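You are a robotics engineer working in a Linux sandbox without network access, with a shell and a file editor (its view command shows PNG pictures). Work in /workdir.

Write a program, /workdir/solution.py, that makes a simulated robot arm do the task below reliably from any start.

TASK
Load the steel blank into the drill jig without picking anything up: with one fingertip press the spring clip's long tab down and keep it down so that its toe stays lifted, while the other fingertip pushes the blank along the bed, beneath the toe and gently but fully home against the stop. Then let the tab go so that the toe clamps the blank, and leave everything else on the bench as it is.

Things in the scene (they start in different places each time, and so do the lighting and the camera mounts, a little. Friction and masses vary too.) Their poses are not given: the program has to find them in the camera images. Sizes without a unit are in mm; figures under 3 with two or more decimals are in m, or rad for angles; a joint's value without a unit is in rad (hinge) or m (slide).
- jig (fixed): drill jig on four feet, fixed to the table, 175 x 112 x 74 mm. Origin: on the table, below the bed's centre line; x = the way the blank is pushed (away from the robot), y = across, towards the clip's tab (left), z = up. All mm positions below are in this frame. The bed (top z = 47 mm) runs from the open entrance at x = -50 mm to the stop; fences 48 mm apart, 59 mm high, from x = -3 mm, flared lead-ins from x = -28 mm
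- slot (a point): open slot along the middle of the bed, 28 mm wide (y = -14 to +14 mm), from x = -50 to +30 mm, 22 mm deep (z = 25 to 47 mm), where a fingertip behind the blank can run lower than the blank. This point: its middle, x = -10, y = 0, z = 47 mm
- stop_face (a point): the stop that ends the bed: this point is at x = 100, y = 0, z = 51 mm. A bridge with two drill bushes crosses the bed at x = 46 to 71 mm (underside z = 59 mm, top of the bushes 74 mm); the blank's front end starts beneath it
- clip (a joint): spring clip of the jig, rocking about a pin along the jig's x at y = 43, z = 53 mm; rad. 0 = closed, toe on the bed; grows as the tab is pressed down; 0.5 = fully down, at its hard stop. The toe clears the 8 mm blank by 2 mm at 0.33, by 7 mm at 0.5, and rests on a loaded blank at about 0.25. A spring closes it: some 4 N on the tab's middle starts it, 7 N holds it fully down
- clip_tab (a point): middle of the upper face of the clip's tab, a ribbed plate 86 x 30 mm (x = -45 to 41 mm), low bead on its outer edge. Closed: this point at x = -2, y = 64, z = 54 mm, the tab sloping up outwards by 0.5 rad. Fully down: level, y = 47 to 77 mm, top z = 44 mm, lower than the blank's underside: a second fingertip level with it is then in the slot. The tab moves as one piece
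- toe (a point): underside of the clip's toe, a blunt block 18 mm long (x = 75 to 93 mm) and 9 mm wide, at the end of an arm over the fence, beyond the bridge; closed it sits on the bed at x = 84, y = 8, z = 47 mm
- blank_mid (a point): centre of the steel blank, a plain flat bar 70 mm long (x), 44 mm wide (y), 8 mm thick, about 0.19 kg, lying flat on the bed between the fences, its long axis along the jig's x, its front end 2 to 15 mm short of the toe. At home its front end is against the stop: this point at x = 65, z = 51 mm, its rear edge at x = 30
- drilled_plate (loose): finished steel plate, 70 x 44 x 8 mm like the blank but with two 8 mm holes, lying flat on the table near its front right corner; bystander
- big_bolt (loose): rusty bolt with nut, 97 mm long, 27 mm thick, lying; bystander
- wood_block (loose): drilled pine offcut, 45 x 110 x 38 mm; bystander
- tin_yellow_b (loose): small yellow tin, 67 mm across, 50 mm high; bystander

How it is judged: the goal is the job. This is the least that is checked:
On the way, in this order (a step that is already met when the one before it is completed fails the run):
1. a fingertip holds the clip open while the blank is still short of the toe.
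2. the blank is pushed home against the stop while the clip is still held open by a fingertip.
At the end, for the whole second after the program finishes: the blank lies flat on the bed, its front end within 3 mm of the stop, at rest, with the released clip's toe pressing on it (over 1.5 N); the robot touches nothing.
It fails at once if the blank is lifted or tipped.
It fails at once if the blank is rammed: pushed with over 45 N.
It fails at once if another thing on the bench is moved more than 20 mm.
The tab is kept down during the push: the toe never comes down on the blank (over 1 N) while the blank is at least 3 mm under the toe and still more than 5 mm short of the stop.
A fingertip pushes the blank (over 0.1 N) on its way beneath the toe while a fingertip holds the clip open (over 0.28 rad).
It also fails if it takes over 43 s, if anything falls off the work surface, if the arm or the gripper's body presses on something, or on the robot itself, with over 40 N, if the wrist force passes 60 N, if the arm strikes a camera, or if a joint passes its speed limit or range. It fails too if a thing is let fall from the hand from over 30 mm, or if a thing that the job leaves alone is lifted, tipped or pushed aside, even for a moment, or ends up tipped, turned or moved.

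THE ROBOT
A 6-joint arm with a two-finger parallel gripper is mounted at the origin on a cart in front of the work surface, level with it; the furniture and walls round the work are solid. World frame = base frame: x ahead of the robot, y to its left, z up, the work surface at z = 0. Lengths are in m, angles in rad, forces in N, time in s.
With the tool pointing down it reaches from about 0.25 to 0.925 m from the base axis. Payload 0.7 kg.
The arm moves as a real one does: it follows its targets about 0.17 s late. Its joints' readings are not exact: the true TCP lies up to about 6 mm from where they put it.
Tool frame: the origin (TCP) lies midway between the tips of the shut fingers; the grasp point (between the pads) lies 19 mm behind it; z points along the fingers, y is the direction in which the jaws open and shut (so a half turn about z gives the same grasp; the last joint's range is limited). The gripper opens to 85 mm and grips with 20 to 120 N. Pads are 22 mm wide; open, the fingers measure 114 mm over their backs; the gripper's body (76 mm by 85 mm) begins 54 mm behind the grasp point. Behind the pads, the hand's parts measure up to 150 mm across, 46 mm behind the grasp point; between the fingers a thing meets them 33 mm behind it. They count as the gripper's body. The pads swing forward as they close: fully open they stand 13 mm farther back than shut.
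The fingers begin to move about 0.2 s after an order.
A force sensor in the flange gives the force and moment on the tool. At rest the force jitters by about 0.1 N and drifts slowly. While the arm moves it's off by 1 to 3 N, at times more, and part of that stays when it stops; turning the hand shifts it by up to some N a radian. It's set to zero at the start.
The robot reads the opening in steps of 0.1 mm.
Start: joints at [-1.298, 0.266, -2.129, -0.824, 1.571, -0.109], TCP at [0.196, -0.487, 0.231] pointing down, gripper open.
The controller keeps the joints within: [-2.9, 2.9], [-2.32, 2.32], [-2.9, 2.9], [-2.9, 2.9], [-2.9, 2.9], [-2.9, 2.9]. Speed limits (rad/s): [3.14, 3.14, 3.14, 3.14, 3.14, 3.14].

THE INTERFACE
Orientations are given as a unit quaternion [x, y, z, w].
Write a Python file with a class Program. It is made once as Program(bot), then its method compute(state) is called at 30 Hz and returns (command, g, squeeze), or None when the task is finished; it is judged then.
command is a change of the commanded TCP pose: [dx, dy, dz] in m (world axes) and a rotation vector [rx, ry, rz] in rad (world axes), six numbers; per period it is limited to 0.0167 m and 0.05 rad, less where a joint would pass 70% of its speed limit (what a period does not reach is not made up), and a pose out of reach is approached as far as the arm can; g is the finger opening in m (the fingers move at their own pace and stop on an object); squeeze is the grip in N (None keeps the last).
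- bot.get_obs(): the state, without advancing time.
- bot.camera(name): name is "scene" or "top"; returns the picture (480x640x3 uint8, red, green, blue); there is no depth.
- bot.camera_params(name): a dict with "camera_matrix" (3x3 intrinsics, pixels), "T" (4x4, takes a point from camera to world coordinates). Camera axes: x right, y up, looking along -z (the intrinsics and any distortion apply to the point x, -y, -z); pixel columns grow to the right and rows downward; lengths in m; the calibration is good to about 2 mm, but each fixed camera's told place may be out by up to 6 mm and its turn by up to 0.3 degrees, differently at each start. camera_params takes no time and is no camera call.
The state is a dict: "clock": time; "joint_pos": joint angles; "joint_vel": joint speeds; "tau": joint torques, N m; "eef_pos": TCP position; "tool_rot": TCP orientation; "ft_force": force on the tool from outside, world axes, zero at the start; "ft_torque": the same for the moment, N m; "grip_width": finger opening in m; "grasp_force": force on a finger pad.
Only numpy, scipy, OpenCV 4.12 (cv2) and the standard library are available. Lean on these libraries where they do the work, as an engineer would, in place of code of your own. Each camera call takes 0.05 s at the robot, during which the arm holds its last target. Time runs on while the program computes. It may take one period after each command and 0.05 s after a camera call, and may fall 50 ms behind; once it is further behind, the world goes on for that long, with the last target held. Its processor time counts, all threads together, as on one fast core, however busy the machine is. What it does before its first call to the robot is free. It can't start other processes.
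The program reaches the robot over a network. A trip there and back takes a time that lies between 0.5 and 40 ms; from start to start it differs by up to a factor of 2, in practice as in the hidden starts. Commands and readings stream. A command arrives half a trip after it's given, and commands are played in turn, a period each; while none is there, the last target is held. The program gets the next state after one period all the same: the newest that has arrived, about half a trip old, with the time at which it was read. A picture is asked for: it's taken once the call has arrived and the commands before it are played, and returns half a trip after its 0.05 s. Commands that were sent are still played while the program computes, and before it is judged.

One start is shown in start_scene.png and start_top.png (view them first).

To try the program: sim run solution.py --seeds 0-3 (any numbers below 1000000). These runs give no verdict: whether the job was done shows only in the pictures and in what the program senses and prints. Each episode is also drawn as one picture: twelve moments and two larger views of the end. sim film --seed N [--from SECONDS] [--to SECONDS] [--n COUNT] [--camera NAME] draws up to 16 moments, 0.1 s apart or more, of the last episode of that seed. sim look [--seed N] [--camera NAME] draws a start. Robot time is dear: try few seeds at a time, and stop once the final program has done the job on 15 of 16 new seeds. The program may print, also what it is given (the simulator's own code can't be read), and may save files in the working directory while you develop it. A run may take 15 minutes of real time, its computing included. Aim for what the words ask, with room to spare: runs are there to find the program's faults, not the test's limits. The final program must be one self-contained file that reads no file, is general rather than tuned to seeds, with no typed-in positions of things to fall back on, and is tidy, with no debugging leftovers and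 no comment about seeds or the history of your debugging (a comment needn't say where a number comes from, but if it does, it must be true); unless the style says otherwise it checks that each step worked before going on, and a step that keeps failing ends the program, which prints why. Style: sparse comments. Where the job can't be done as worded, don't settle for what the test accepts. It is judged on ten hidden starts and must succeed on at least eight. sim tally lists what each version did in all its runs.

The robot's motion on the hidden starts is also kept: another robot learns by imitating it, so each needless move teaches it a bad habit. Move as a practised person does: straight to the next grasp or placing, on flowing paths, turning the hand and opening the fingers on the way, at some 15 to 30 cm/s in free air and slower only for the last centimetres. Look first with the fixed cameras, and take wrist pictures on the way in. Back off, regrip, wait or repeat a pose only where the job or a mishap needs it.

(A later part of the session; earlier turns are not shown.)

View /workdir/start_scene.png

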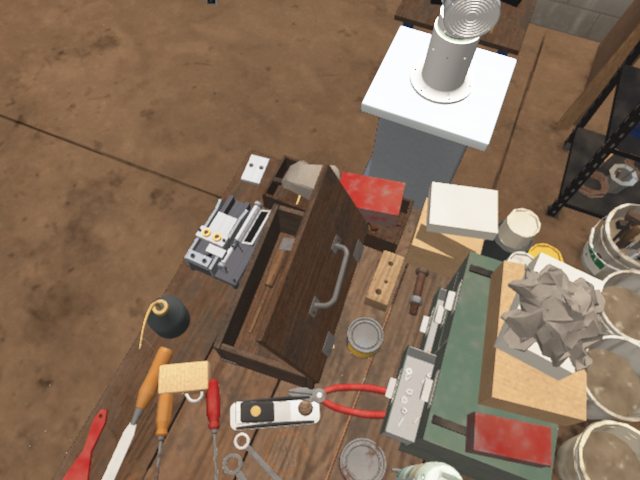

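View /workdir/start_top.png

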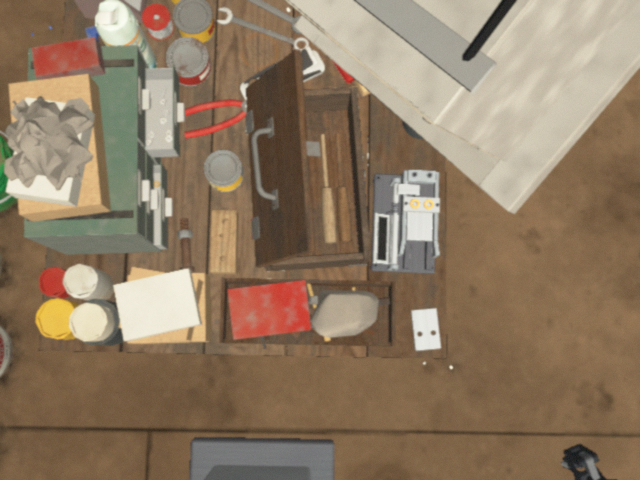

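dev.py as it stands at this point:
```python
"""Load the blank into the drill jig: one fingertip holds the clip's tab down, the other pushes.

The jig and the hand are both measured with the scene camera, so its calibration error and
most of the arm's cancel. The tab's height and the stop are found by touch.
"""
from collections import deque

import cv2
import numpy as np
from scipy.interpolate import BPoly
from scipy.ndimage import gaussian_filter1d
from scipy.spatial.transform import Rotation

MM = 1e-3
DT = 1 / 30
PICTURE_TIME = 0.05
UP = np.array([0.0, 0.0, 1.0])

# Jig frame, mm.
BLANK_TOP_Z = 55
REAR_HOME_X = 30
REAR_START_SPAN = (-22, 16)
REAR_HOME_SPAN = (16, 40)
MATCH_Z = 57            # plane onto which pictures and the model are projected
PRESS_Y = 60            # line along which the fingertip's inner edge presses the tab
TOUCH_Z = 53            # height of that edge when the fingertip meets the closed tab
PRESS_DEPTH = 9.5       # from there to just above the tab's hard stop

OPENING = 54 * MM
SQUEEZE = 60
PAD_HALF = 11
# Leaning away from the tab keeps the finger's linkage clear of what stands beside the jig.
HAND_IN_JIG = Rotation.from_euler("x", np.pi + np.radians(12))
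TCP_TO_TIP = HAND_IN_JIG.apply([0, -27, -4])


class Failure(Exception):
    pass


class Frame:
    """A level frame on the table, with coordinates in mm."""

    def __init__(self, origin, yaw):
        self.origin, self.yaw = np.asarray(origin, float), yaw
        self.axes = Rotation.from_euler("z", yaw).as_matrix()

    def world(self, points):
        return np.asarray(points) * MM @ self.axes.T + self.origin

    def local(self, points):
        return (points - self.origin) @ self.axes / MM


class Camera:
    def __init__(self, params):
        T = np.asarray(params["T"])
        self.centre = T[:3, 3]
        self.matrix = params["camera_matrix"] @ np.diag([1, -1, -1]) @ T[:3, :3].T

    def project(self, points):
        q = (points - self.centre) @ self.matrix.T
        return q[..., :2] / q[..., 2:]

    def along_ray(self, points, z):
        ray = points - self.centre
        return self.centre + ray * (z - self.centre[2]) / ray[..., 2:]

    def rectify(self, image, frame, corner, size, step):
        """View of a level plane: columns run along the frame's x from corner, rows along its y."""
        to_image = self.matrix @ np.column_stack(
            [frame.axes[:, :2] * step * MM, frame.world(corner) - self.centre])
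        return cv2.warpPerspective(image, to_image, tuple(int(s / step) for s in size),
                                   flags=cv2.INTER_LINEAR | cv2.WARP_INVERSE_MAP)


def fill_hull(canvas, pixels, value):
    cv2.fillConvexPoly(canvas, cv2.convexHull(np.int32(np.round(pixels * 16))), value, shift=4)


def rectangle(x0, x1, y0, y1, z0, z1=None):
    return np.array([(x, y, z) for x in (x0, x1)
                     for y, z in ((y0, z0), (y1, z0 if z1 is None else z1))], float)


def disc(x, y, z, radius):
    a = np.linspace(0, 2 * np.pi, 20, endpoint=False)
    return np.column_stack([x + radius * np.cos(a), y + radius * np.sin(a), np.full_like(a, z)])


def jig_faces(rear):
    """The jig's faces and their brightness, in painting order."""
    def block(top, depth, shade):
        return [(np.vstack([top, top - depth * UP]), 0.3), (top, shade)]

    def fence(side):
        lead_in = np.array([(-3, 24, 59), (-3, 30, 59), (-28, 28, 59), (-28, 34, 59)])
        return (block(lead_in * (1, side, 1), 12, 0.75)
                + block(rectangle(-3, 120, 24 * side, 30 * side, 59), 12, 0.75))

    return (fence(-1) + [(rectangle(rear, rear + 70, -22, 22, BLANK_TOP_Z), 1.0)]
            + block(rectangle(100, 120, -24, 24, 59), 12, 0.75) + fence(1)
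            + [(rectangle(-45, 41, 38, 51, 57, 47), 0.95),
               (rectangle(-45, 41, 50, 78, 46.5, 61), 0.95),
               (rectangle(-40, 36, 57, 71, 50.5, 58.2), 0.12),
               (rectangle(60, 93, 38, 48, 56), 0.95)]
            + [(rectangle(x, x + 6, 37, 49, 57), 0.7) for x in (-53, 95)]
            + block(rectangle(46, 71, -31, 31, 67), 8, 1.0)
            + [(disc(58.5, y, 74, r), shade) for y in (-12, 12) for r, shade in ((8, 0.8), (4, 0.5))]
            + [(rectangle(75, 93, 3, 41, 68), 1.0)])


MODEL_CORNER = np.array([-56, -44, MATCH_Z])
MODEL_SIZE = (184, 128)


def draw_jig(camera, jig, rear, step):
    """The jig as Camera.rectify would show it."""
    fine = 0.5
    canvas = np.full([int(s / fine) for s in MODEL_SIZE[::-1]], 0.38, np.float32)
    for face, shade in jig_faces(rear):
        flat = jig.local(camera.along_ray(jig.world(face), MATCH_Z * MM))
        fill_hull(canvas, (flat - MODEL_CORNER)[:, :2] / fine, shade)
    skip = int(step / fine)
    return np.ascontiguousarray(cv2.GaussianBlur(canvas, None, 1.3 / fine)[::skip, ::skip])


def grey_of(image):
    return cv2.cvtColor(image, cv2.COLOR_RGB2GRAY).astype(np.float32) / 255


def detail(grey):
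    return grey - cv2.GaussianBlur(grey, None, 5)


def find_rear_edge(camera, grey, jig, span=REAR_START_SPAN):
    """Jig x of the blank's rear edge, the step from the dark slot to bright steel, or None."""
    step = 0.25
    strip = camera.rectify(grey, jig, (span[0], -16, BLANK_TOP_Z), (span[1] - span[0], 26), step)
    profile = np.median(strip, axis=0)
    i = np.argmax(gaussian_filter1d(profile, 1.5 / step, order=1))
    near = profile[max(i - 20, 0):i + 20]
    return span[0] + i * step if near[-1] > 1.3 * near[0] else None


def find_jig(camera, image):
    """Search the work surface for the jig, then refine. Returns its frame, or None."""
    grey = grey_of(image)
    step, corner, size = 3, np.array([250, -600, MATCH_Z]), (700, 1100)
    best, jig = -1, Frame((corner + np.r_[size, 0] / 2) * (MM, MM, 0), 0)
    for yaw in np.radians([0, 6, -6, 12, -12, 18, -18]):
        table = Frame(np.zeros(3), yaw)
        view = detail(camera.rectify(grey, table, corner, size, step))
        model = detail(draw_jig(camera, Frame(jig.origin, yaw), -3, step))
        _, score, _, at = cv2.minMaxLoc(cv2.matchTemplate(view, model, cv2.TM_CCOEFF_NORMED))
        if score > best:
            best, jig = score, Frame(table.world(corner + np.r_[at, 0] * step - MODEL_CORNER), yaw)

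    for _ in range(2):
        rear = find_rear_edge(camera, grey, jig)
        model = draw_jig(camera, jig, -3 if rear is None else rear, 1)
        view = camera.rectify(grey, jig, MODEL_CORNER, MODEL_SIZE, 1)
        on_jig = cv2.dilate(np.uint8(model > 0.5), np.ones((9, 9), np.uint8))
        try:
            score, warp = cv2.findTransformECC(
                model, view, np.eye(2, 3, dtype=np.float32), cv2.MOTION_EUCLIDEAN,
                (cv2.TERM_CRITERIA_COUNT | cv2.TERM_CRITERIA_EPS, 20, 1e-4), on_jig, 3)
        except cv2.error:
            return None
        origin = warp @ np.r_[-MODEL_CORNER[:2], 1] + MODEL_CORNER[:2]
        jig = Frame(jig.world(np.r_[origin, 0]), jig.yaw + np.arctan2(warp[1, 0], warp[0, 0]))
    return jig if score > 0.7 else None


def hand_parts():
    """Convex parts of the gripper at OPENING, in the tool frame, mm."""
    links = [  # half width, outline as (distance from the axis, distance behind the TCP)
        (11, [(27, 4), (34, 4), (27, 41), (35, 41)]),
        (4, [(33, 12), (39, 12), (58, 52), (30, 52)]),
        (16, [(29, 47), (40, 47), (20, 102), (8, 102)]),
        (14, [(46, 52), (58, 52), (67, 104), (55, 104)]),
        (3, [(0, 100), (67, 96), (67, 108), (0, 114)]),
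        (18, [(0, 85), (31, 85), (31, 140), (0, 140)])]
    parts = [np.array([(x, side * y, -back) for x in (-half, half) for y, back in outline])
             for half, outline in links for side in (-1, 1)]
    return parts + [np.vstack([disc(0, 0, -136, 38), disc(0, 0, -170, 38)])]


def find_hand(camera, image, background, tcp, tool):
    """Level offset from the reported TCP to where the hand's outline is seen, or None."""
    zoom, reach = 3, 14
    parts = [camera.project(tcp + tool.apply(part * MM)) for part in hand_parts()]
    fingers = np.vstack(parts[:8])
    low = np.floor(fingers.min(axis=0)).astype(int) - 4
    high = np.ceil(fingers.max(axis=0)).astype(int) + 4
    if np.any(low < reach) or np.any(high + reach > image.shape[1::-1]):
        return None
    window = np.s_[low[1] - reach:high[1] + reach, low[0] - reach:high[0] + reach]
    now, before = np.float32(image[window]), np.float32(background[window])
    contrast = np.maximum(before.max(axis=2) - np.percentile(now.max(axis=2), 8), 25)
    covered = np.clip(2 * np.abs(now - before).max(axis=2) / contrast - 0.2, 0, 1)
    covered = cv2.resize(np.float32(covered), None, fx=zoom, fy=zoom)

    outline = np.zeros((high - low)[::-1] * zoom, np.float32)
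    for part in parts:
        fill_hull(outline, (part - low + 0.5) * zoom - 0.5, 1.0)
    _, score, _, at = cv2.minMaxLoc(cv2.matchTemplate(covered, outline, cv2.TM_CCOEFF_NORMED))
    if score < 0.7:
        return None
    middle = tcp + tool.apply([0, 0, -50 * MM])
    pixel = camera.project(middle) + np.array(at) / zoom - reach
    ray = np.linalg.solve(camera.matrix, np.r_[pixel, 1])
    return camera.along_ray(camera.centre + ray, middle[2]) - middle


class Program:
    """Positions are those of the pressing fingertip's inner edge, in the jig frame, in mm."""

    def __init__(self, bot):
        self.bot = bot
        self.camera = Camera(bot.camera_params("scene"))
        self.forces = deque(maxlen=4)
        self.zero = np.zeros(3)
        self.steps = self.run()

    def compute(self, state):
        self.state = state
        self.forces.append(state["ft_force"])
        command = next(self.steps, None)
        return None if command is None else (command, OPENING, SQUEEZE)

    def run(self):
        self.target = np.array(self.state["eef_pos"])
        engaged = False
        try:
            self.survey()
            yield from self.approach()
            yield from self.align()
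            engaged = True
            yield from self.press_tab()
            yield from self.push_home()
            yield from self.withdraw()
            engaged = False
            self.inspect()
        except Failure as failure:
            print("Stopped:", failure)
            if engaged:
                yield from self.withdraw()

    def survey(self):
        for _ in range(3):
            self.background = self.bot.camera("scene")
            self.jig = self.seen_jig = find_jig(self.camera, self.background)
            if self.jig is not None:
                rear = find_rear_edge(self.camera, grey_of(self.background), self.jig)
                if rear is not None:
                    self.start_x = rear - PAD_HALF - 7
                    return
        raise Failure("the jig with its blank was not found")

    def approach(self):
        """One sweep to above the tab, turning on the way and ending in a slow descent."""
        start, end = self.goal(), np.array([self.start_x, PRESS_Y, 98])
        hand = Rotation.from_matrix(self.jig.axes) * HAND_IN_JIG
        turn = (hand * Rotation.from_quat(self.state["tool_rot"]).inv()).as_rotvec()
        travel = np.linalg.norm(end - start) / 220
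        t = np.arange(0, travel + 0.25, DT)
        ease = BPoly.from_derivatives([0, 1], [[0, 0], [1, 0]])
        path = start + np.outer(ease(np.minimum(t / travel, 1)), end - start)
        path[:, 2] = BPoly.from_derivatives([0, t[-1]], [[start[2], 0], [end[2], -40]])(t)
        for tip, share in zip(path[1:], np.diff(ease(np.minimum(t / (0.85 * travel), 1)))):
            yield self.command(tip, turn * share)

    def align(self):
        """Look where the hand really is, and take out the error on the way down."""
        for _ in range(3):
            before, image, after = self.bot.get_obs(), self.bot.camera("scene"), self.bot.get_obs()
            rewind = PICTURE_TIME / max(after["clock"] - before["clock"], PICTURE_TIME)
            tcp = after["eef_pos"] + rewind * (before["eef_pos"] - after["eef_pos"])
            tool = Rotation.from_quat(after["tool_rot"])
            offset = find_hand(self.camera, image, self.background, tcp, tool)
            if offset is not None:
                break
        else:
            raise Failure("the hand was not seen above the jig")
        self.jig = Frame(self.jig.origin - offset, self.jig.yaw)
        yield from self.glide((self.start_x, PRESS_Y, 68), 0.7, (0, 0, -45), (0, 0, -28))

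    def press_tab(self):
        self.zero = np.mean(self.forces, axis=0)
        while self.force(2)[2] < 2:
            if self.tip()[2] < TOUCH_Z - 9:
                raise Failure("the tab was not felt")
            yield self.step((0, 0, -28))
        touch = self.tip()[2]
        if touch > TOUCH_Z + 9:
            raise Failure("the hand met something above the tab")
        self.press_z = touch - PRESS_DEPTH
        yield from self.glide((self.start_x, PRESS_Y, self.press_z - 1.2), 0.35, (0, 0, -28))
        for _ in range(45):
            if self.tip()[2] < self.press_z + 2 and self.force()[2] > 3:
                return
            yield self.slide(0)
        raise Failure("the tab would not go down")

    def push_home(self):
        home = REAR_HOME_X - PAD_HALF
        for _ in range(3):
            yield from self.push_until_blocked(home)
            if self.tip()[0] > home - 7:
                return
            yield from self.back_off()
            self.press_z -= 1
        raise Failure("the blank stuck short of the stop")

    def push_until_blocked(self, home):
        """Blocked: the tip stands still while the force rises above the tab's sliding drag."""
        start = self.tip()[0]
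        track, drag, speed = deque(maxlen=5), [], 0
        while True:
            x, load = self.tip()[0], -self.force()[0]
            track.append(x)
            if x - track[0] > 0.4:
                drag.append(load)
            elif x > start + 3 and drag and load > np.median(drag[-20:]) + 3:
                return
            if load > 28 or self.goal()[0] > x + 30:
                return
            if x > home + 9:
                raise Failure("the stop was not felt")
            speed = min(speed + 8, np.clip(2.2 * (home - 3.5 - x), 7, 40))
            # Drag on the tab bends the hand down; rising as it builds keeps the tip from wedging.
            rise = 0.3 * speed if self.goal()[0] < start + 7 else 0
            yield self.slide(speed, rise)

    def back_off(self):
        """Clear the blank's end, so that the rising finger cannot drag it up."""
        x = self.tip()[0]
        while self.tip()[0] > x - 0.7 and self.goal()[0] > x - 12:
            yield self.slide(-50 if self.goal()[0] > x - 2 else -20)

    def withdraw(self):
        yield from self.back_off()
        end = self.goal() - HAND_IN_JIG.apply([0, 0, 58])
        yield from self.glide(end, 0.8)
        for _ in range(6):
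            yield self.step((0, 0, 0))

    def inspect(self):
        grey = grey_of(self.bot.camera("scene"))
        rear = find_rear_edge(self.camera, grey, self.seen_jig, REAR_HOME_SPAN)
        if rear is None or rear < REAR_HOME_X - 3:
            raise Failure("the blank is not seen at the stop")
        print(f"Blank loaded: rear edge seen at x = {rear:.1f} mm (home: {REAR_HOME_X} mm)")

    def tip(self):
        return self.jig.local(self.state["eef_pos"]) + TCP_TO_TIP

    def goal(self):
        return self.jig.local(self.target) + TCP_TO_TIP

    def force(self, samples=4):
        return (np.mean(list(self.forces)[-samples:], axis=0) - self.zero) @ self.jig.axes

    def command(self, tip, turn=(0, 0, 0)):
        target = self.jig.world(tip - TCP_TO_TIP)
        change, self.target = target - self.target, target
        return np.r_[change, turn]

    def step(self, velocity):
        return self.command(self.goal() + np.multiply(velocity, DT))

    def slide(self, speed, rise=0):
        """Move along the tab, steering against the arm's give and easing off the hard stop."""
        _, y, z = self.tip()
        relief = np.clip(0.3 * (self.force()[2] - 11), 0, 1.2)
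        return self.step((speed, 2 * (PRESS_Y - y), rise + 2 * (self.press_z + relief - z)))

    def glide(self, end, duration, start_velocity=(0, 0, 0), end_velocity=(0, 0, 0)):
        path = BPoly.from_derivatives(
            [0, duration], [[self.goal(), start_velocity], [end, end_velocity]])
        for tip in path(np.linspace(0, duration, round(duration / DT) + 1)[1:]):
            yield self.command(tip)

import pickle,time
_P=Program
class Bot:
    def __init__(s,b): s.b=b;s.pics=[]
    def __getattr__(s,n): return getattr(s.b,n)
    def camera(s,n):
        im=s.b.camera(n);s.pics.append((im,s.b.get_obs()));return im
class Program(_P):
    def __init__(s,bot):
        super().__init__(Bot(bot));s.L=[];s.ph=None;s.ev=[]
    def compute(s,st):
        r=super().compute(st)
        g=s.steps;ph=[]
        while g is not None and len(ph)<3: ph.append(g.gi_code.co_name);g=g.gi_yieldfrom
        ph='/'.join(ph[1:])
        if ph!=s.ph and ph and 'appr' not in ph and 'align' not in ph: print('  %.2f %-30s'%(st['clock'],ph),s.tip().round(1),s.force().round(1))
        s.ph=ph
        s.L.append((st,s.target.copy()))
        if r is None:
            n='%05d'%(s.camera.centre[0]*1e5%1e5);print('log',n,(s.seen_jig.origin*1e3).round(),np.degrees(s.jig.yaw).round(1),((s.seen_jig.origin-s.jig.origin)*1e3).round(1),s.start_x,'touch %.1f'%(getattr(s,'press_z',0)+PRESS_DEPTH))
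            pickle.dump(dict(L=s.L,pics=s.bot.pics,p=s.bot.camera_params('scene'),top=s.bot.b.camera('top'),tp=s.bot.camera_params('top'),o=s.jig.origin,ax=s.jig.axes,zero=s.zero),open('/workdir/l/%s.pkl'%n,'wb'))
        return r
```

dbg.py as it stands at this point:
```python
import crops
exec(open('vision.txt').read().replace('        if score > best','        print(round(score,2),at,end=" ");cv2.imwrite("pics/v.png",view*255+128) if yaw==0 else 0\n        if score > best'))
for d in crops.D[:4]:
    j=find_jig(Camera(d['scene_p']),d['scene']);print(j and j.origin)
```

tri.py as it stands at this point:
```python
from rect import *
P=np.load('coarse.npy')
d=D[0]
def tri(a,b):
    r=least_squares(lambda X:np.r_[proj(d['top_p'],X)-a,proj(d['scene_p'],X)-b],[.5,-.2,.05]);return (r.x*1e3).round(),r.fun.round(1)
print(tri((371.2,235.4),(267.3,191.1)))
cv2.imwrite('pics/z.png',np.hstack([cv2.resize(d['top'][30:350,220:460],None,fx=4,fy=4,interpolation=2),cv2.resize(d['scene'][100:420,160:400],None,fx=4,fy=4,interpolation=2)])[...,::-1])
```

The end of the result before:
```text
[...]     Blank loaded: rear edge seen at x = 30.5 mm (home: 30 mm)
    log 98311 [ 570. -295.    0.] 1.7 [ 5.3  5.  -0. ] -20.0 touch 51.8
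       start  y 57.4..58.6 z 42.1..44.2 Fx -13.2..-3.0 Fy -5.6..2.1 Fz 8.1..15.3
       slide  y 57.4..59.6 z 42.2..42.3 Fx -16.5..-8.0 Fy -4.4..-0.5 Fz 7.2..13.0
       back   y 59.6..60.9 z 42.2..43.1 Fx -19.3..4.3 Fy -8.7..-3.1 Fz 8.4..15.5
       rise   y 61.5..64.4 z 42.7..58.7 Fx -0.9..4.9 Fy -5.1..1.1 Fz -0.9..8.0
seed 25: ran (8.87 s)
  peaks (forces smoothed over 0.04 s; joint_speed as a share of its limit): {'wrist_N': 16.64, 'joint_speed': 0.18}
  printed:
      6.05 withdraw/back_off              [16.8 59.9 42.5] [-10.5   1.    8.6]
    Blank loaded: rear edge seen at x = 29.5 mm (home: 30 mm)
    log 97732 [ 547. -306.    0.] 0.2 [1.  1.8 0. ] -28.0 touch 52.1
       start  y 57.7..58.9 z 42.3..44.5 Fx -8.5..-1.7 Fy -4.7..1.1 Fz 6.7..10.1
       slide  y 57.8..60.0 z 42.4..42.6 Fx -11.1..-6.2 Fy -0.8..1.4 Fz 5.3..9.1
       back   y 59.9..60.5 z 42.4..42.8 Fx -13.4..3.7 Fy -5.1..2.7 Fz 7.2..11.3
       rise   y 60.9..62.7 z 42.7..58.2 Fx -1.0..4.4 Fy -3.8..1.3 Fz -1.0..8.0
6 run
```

```bash
cd /workdir; python3 - <<'E'
s=open('motion.txt').read()
a=s.index('    def run(self)');b=s.index('    def survey')
s=s[:a]+'''    def run(self):
        self.target = np.array(self.state["eef_pos"])
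        try:
            self.survey()
            yield from self.approach()
            yield from self.align()
            try:
                yield from self.press_tab()
                yield from self.push_home()
            except Failure:
                yield from self.withdraw()
                raise
            yield from self.withdraw()
            self.inspect()
        except Failure as failure:
            print("Stopped:", failure)

'''+s[b:]
s=s.replace('''            if self.tip()[0] > home - 7:
                return
            yield from self.back_off()
            self.press_z -= 1
''','''            reached = self.tip()[0]
            yield from self.back_off()
            if reached > home - 7:
                return
            self.press_z -= 2
''').replace('''        yield from self.back_off()
        end = self.goal() - HAND_IN_JIG.apply([0, 0, 58])
        yield from self.glide(end, 0.8)
''','''        yield from self.glide(self.goal() - HAND_IN_JIG.apply([0, 0, 58]), 0.8)
''').replace("np.clip(0.3 * (self.force()[2] - 11), 0, 1.2)","np.interp(self.force()[2], (11, 15, 25), (0, 1.2, 3))").replace("[-20:]) + 3","[-20:]) + 4")
open('motion.txt','w').write(s)
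E
cat > mid.txt <<'E'

_Q=Program
class Program(_Q):
    done=False
    def slide(s,v,r=0):
        if not s.done and s.tip()[0]>6: s.done=True;s.bot.camera('scene')
        return super().slide(v,r)
E
cat vision.txt motion.txt wrap.txt mid.txt > dev.py; sim run dev.py --seeds 1 | grep -v drawn
python3 - <<'E'
import pickle
exec(open('vision.txt').read())
d=pickle.load(open('l/99936.pkl','rb'));c=Camera(d['p']);j=find_jig(c,d['pics'][0][0]);r=[]
for k in(0,2,3):
    u=c.project(j.world([70,25,60])).astype(int)-[28,35];im=cv2.resize(d['pics'][k][0][u[1]:u[1]+60,u[0]:u[0]+56],None,fx=11,fy=11,interpolation=2)
    for th,col in((0,(255,0,0)),(.25,(0,255,0)),(.33,(255,160,0)),(.5,(0,0,255))):
        P=np.array([[75,3,68],[93,3,68.]]);P=Rotation.from_euler('x',-th).apply(P-[0,43,53])+[0,43,53]
        q=((c.project(j.world(P))-u+.5)*11).astype(int);cv2.line(im,q[0],q[1],col,1)
    r.append(im)
cv2.imwrite('pics/z.png',np.hstack(r)[...,::-1])
P=np.array([s['eef_pos'] for s,_ in d['L']]);t=np.array([s['clock'] for s,_ in d['L']])
print((np.linalg.norm(np.diff(P,axis=0),axis=1)/np.diff(t)*1e3)[::4].round())
E
(cat vision.txt motion.txt wrap.txt; echo "PRESS_DEPTH=5.5") > dev.py; sim run dev.py --seeds 2 | grep -v drawn
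```

View /workdir/pics/z.png

```text
seed 1: ran (9.4 s)
  peaks (forces smoothed over 0.04 s; joint_speed as a share of its limit): {'wrist_N': 20.15, 'joint_speed': 0.17}
  printed:
      6.59 push_home/back_off             [18.7 59.8 42.2] [-13.1  -1.7  11.6]
    Blank loaded: rear edge seen at x = 31.0 mm (home: 30 mm)
    log 99936 [ 594. -285.    0.] 6.2 [9.2 3.3 0. ] -22.75 touch 51.8
       start  y 57.4..58.6 z 42.1..44.2 Fx -9.1..-2.4 Fy -5.1..0.9 Fz 8.1..12.3
       slide  y 57.5..59.8 z 42.2..42.3 Fx -13.8..-7.6 Fy -2.9..-0.0 Fz 7.5..12.3
       back   y 59.8..60.9 z 42.2..42.9 Fx -15.4..3.4 Fy -7.8..0.1 Fz 9.1..13.8
       rise   y 61.5..64.0 z 42.3..58.1 Fx -1.0..4.7 Fy -4.9..0.9 Fz -1.1..8.5
1 run
[  0.   0.  71. 143. 192. 237. 276. 302. 314. 320. 315. 302. 277. 243.
 201. 150.  91.  57.  28.  34.  60.  53.  50.  40.  30.  28.  28.  28.
  26.  27.  23.  12.   4.   8.  31.  36.  39.  40.  40.  36.  17.  13.
   7.   8.   8.   6.   6.   8.   0.   0.   3.  27.  21.  33.  75. 119.
 118.  76.  24.]
seed 2: stopped at 4.94 s: the force at the wrist passed 60 N (4.94 s)
  peaks (forces smoothed over 0.04 s; joint_speed as a share of its limit): {'wrist_N': 60.28, 'joint_speed': 0.17}
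  printed:
      4.84 push_home/back_off             [-5.2 58.3 47.5] [-31.5  -1.5  23.5]
1 run
```

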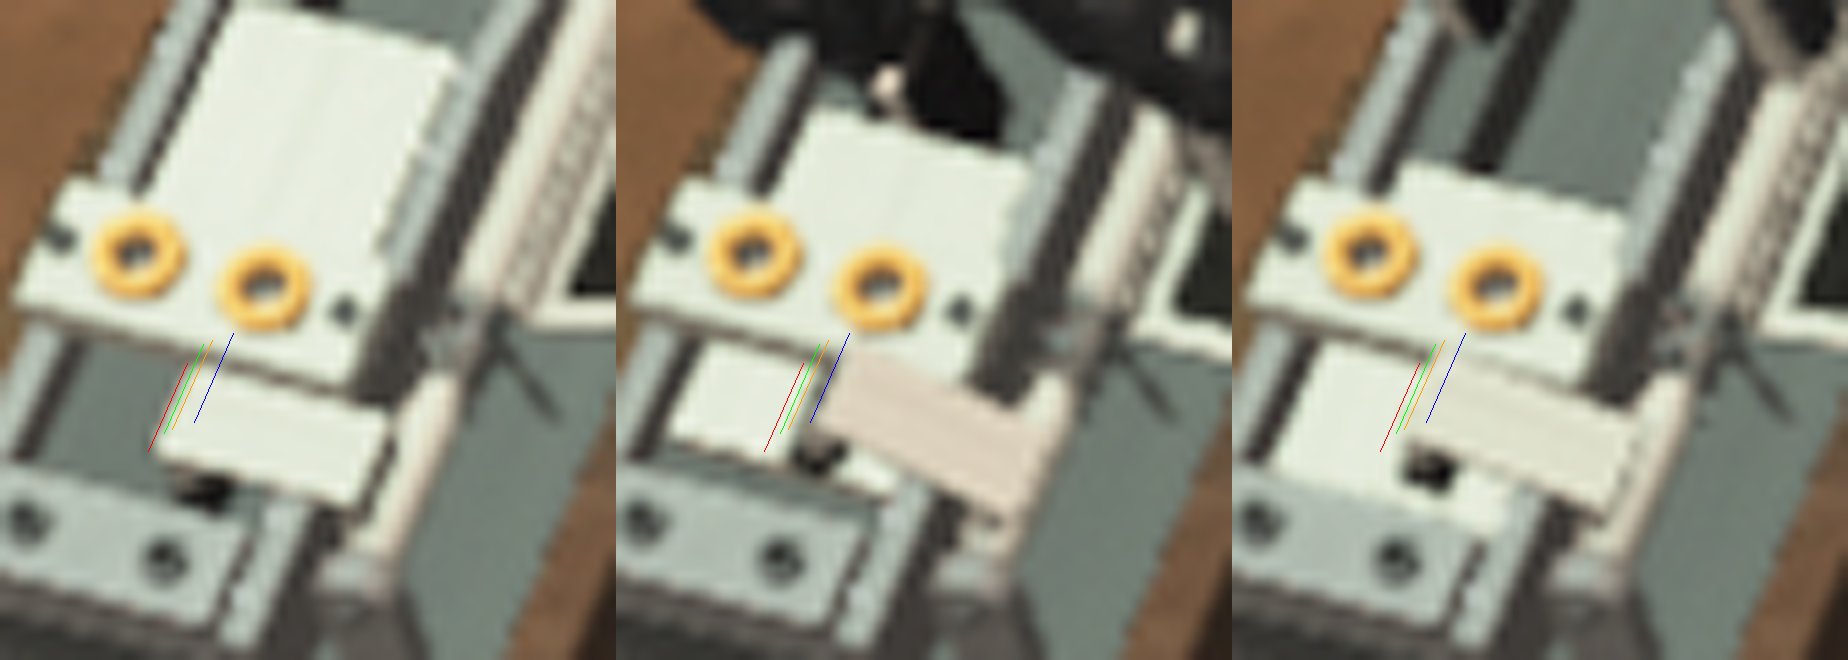

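```bash
cd /workdir; python3 - <<'E'
s=open('motion.txt').read()
a=s.index('    def push_until_blocked');b=s.index('    def withdraw')
s=s[:a]+'''    def push_until_blocked(self, home):
        """Blocked: the force jumps above the tab's sliding drag, or rises with the tip at rest."""
        start = self.tip()[0]
        track, drag, speed = deque(maxlen=5), deque(maxlen=20), 0
        while True:
            x, load = self.tip()[0], -self.force(2)[0]
            track.append(x)
            moving = x - track[0] > 0.4
            if moving:
                drag.append(load)
            if x > start + 3 and drag and load > np.median(drag) + (8 if moving else 4):
                return
            if load > 28 or self.goal()[0] > x + 30:
                return
            if x > home + 9:
                raise Failure("the stop was not felt")
            speed = min(speed + 8, np.clip(2.2 * (home - 3.5 - x), 7, 24))
            # Drag on the tab bends the hand down; rising as it builds keeps the tip from wedging.
            rise = 0.3 * speed if self.goal()[0] < start + 7 else 0
            yield self.slide(speed, rise)

    def back_off(self):
        """Take the load off and clear the blank's end, so a rising finger cannot drag it up."""
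        x = self.tip()[0]
        while self.tip()[0] > x - 0.7 and self.goal()[0] > x - 12:
            yield self.slide(-np.clip(15 * (self.goal()[0] - x + 2), 20, 150))

'''+s[b:]
open('motion.txt','w').write(s)
E
(cat vision.txt motion.txt wrap.txt; echo "PRESS_DEPTH=5.5") > dev.py; sim run dev.py --seeds 2 | grep -v drawn
cat vision.txt motion.txt wrap.txt > dev.py; sim run dev.py --seeds 4-5 | grep -v drawn
```

```text
seed 2: ran (10.38 s)
  peaks (forces smoothed over 0.04 s; joint_speed as a share of its limit): {'wrist_N': 26.62, 'joint_speed': 0.17}
  printed:
      4.91 push_home/back_off             [-6.4 59.4 48.4] [-8.6 -3.5  6.3]
      7.41 push_home/back_off             [18.2 59.2 46.1] [-12.   -1.6  10.6]
    Blank loaded: rear edge seen at x = 30.5 mm (home: 30 mm)
    log 97853 [ 561. -293.    0.] -2.5 [ 4.5  8.6 -0. ] -19.25 touch 50.6
       start  y 57.8..59.4 z 46.6..48.4 Fx -4.6..-0.4 Fy -2.9..1.5 Fz 3.9..5.3
       slide  y 58.5..62.4 z 46.2..49.9 Fx -12.4..3.1 Fy -4.4..1.2 Fz -2.2..10.5
       back   y 59.1..60.3 z 45.7..48.4 Fx -21.0..2.9 Fy -9.8..-1.3 Fz 5.1..17.1
       rise   y 60.2..63.4 z 44.6..57.1 Fx -0.5..4.1 Fy -4.9..1.1 Fz -1.8..7.5
1 run
seed 4: ran (9.65 s)
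  peaks (forces smoothed over 0.04 s; joint_speed as a share of its limit): {'wrist_N': 17.2, 'joint_speed': 0.17}
  printed:
      6.81 push_home/back_off             [17.3 59.9 42.1] [-11.1   0.2   9.5]
    Blank loaded: rear edge seen at x = 29.8 mm (home: 30 mm)
    log 99404 [ 633. -299.    0.] -2.6 [-2.6 -1.5 -0. ] -20.0 touch 51.9
       start  y 58.7..60.6 z 42.3..44.3 Fx -8.2..-4.8 Fy -9.4..-0.7 Fz 7.5..11.2
       slide  y 60.0..60.9 z 42.2..42.3 Fx -11.9..-6.3 Fy -0.9..0.7 Fz 6.1..9.7
       back   y 59.9..60.6 z 42.0..42.7 Fx -13.5..4.2 Fy -4.8..1.5 Fz 7.9..11.5
       rise   y 59.8..63.0 z 42.4..58.5 Fx -0.6..4.9 Fy -3.4..1.2 Fz -0.7..7.9
seed 5: ran (9.82 s)
  peaks (forces smoothed over 0.04 s; joint_speed as a share of its limit): {'wrist_N': 17.19, 'joint_speed': 0.17}
  printed:
      6.97 push_home/back_off             [16.7 59.9 42.2] [-10.4   0.8   8.6]
    Blank loaded: rear edge seen at x = 30.0 mm (home: 30 mm)
    log 98820 [ 622. -294.    0.] -0.4 [ 2.1 -3.1 -0. ] -27.25 touch 51.9
       start  y 58.8..60.8 z 42.3..44.3 Fx -7.8..-2.8 Fy -7.8..0.1 Fz 6.8..10.5
       slide  y 59.9..61.0 z 42.2..42.3 Fx -10.8..-5.1 Fy -0.2..1.2 Fz 4.9..8.8
       back   y 59.9..60.7 z 42.1..42.5 Fx -13.4..4.3 Fy -5.0..1.6 Fz 6.8..10.5
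       rise   y 59.5..63.1 z 42.3..58.7 Fx -0.3..4.3 Fy -3.2..1.6 Fz -1.8..6.8
2 run
```

```bash
cd /workdir; cat vision.txt motion.txt > solution.py; python3 -m pyflakes solution.py 2>&1|head; awk 'length>100' solution.py; sim run solution.py --seeds 100-107 | grep -v -e drawn -e printed; sed -n 1,45p solution.py
```

```text
            + [(disc(58.5, y, 74, r), shade) for y in (-12, 12) for r, shade in ((8, 0.8), (4, 0.5))]
seed 100: ran (9.29 s)
  peaks (forces smoothed over 0.04 s; joint_speed as a share of its limit): {'wrist_N': 17.91, 'joint_speed': 0.17}
    Blank loaded: rear edge seen at x = 30.0 mm (home: 30 mm)
seed 101: ran (9.89 s)
  peaks (forces smoothed over 0.04 s; joint_speed as a share of its limit): {'wrist_N': 21.56, 'joint_speed': 0.17}
    Blank loaded: rear edge seen at x = 30.5 mm (home: 30 mm)
seed 102: ran (9.18 s)
  peaks (forces smoothed over 0.04 s; joint_speed as a share of its limit): {'wrist_N': 15.98, 'joint_speed': 0.17}
    Blank loaded: rear edge seen at x = 30.0 mm (home: 30 mm)
seed 103: ran (9.26 s)
  peaks (forces smoothed over 0.04 s; joint_speed as a share of its limit): {'wrist_N': 18.15, 'joint_speed': 0.19}
    Blank loaded: rear edge seen at x = 30.8 mm (home: 30 mm)
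seed 104: ran (9.75 s)
  peaks (forces smoothed over 0.04 s; joint_speed as a share of its limit): {'wrist_N': 23.43, 'joint_speed': 0.17}
    Blank loaded: rear edge seen at x = 30.2 mm (home: 30 mm)
seed 105: ran (9.52 s)
  peaks (forces smoothed over 0.04 s; joint_speed as a share of its limit): {'wrist_N': 18.0, 'joint_speed': 0.17}
    Blank loaded: rear edge seen at x = 30.0 mm (home: 30 mm)
seed 106: ran (9.29 s)
  peaks (forces smoothed over 0.04 s; joint_speed as a share of its limit): {'wrist_N': 18.26, 'joint_speed': 0.16}
    Blank loaded: rear edge seen at x = 30.0 mm (home: 30 mm)
seed 107: ran (9.59 s)
  peaks (forces smoothed over 0.04 s; joint_speed as a share of its limit): {'wrist_N': 18.43, 'joint_speed': 0.17}
    Blank loaded: rear edge seen at x = 29.5 mm (home: 30 mm)
8 run
"""Load the blank into the drill jig: one fingertip holds the clip's tab down, the other pushes.

The jig and the hand are both measured with the scene camera, so its calibration error and
most of the arm's cancel. The tab's height and the stop are found by touch.
"""
from collections import deque

import cv2
import numpy as np
from scipy.interpolate import BPoly
from scipy.ndimage import gaussian_filter1d
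from scipy.spatial.transform import Rotation

MM = 1e-3
DT = 1 / 30
PICTURE_TIME = 0.05
UP = np.array([0.0, 0.0, 1.0])

# Jig frame, mm.
BLANK_TOP_Z = 55
REAR_HOME_X = 30
REAR_START_SPAN = (-22, 16)
REAR_HOME_SPAN = (16, 40)
MATCH_Z = 57            # plane onto which pictures and the model are projected
PRESS_Y = 60            # line along which the fingertip's inner edge presses the tab
TOUCH_Z = 53            # height of that edge when the fingertip meets the closed tab
PRESS_DEPTH = 9.5       # from there to just above the tab's hard stop

OPENING = 54 * MM
SQUEEZE = 60
PAD_HALF = 11
# Leaning away from the tab keeps the finger's linkage clear of what stands beside the jig.
HAND_IN_JIG = Rotation.from_euler("x", np.pi + np.radians(12))
TCP_TO_TIP = HAND_IN_JIG.apply([0, -27, -4])


class Failure(Exception):
    pass


class Frame:
    """A level frame on the table, with coordinates in mm."""

    def __init__(self, origin, yaw):
        self.origin, self.yaw = np.asarray(origin, float), yaw
```

```bash
cd /workdir; sim run solution.py --seeds 108-115 | grep -v -e printed; sim tally | tail -8; python3 - <<'E'
import cv2,glob,numpy as np
r=[]
for s in range(100,116):
    f=glob.glob('pics/film_*_%d.png'%s)
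    if not f: continue
    im=cv2.imread(f[0])[675:,600:];r.append(cv2.resize(im[110:290,130:290],None,fx=3,fy=3,interpolation=2))
while len(r)%4:r.append(r[0]*0)
cv2.imwrite('pics/z.png',np.vstack([np.hstack(r[i:i+4]) for i in range(0,len(r),4)]));print(len(r))
E
```

View /workdir/pics/z.png

```text
seed 108: ran (9.66 s)
  peaks (forces smoothed over 0.04 s; joint_speed as a share of its limit): {'wrist_N': 19.16, 'joint_speed': 0.17}
    Blank loaded: rear edge seen at x = 29.8 mm (home: 30 mm)
seed 109: ran (9.52 s)
  peaks (forces smoothed over 0.04 s; joint_speed as a share of its limit): {'wrist_N': 16.69, 'joint_speed': 0.17}
    Blank loaded: rear edge seen at x = 30.5 mm (home: 30 mm)
seed 110: ran (9.92 s)
  peaks (forces smoothed over 0.04 s; joint_speed as a share of its limit): {'wrist_N': 20.02, 'joint_speed': 0.17}
    Blank loaded: rear edge seen at x = 30.2 mm (home: 30 mm)
seed 111: ran (9.09 s)
  peaks (forces smoothed over 0.04 s; joint_speed as a share of its limit): {'wrist_N': 17.82, 'joint_speed': 0.19}
    Blank loaded: rear edge seen at x = 30.0 mm (home: 30 mm)
seed 112: ran (9.58 s)
  peaks (forces smoothed over 0.04 s; joint_speed as a share of its limit): {'wrist_N': 19.7, 'joint_speed': 0.17}
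    Blank loaded: rear edge seen at x = 30.2 mm (home: 30 mm)
seed 113: ran (9.28 s)
  peaks (forces smoothed over 0.04 s; joint_speed as a share of its limit): {'wrist_N': 18.25, 'joint_speed': 0.2}
    Blank loaded: rear edge seen at x = 30.8 mm (home: 30 mm)
seed 114: ran (9.49 s)
  peaks (forces smoothed over 0.04 s; joint_speed as a share of its limit): {'wrist_N': 18.02, 'joint_speed': 0.17}
    Blank loaded: rear edge seen at x = 30.0 mm (home: 30 mm)
seed 115: ran (9.72 s)
  peaks (forces smoothed over 0.04 s; joint_speed as a share of its limit): {'wrist_N': 17.81, 'joint_speed': 0.17}
    Blank loaded: rear edge seen at x = 30.5 mm (home: 30 mm)
seed 108 drawn, picture: /workdir/pics/film_48_108.png
seed 109 drawn, picture: /workdir/pics/film_48_109.png
seed 110 drawn, picture: /workdir/pics/film_48_110.png
seed 111 drawn, picture: /workdir/pics/film_48_111.png
seed 112 drawn, picture: /workdir/pics/film_48_112.png
seed 113 drawn, picture: /workdir/pics/film_48_113.png
seed 114 drawn, picture: /workdir/pics/film_48_114.png
seed 115 drawn, picture: /workdir/pics/film_48_115.png
8 run
version 7, dev.py: 2 runs, on seeds 3,11; peak wrist force 32 N, highest fall 0 mm, largest shift of a thing to be left alone 0 mm
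version 8, dev.py: 2 runs, on seeds 0-1; peak wrist force 30 N, highest fall 0 mm, largest shift of a thing to be left alone 0 mm
version 9, dev.py: 6 runs, on seeds 20-25; peak wrist force 24 N, highest fall 0 mm, largest shift of a thing to be left alone 0 mm
version 10, dev.py: 1 runs, on seeds 1; peak wrist force 20 N, highest fall 0 mm, largest shift of a thing to be left alone 0 mm
version 11, dev.py: 1 runs, on seeds 2; peak wrist force 60 N, highest fall 0 mm, largest shift of a thing to be left alone 0 mm
version 12, dev.py: 1 runs, on seeds 2; peak wrist force 27 N, highest fall 0 mm, largest shift of a thing to be left alone 0 mm
version 13, dev.py: 2 runs, on seeds 4-5; peak wrist force 17 N, highest fall 0 mm, largest shift of a thing to be left alone 0 mm
version 14, solution.py as it stands: 16 runs, on seeds 100-115; peak wrist force 23 N, highest fall 0 mm, largest shift of a thing to be left alone 0 mm
16
```

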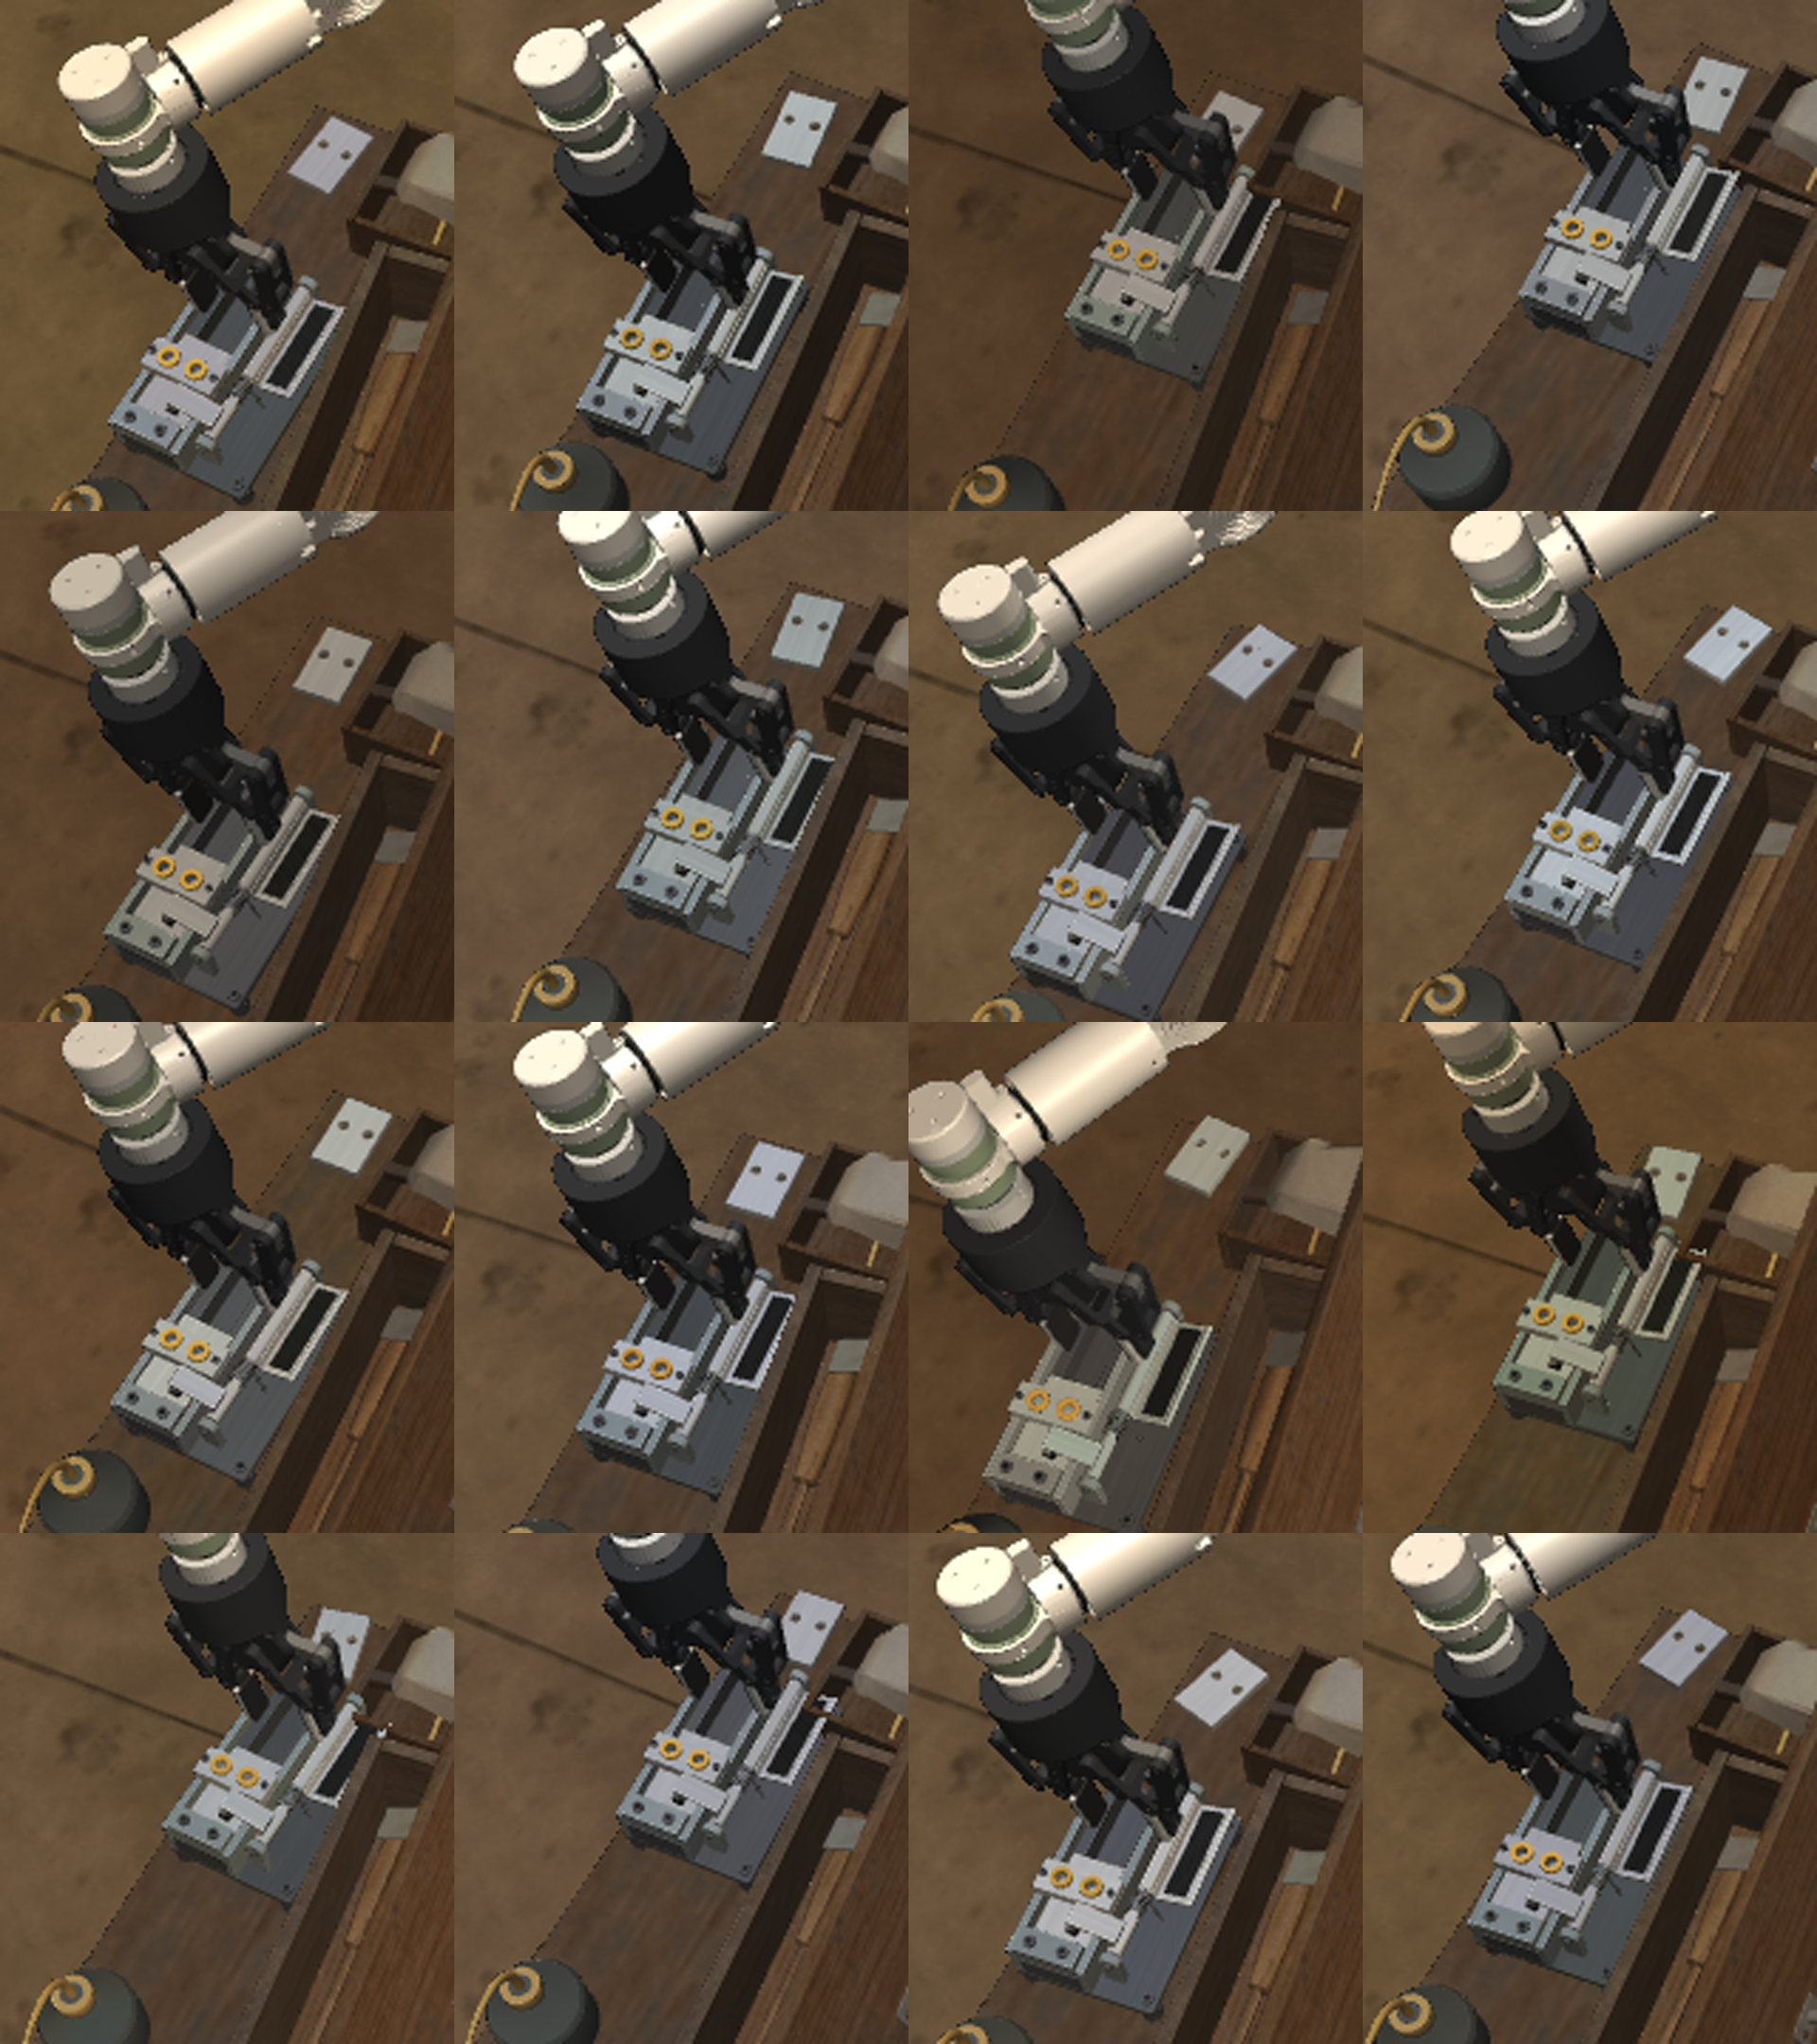

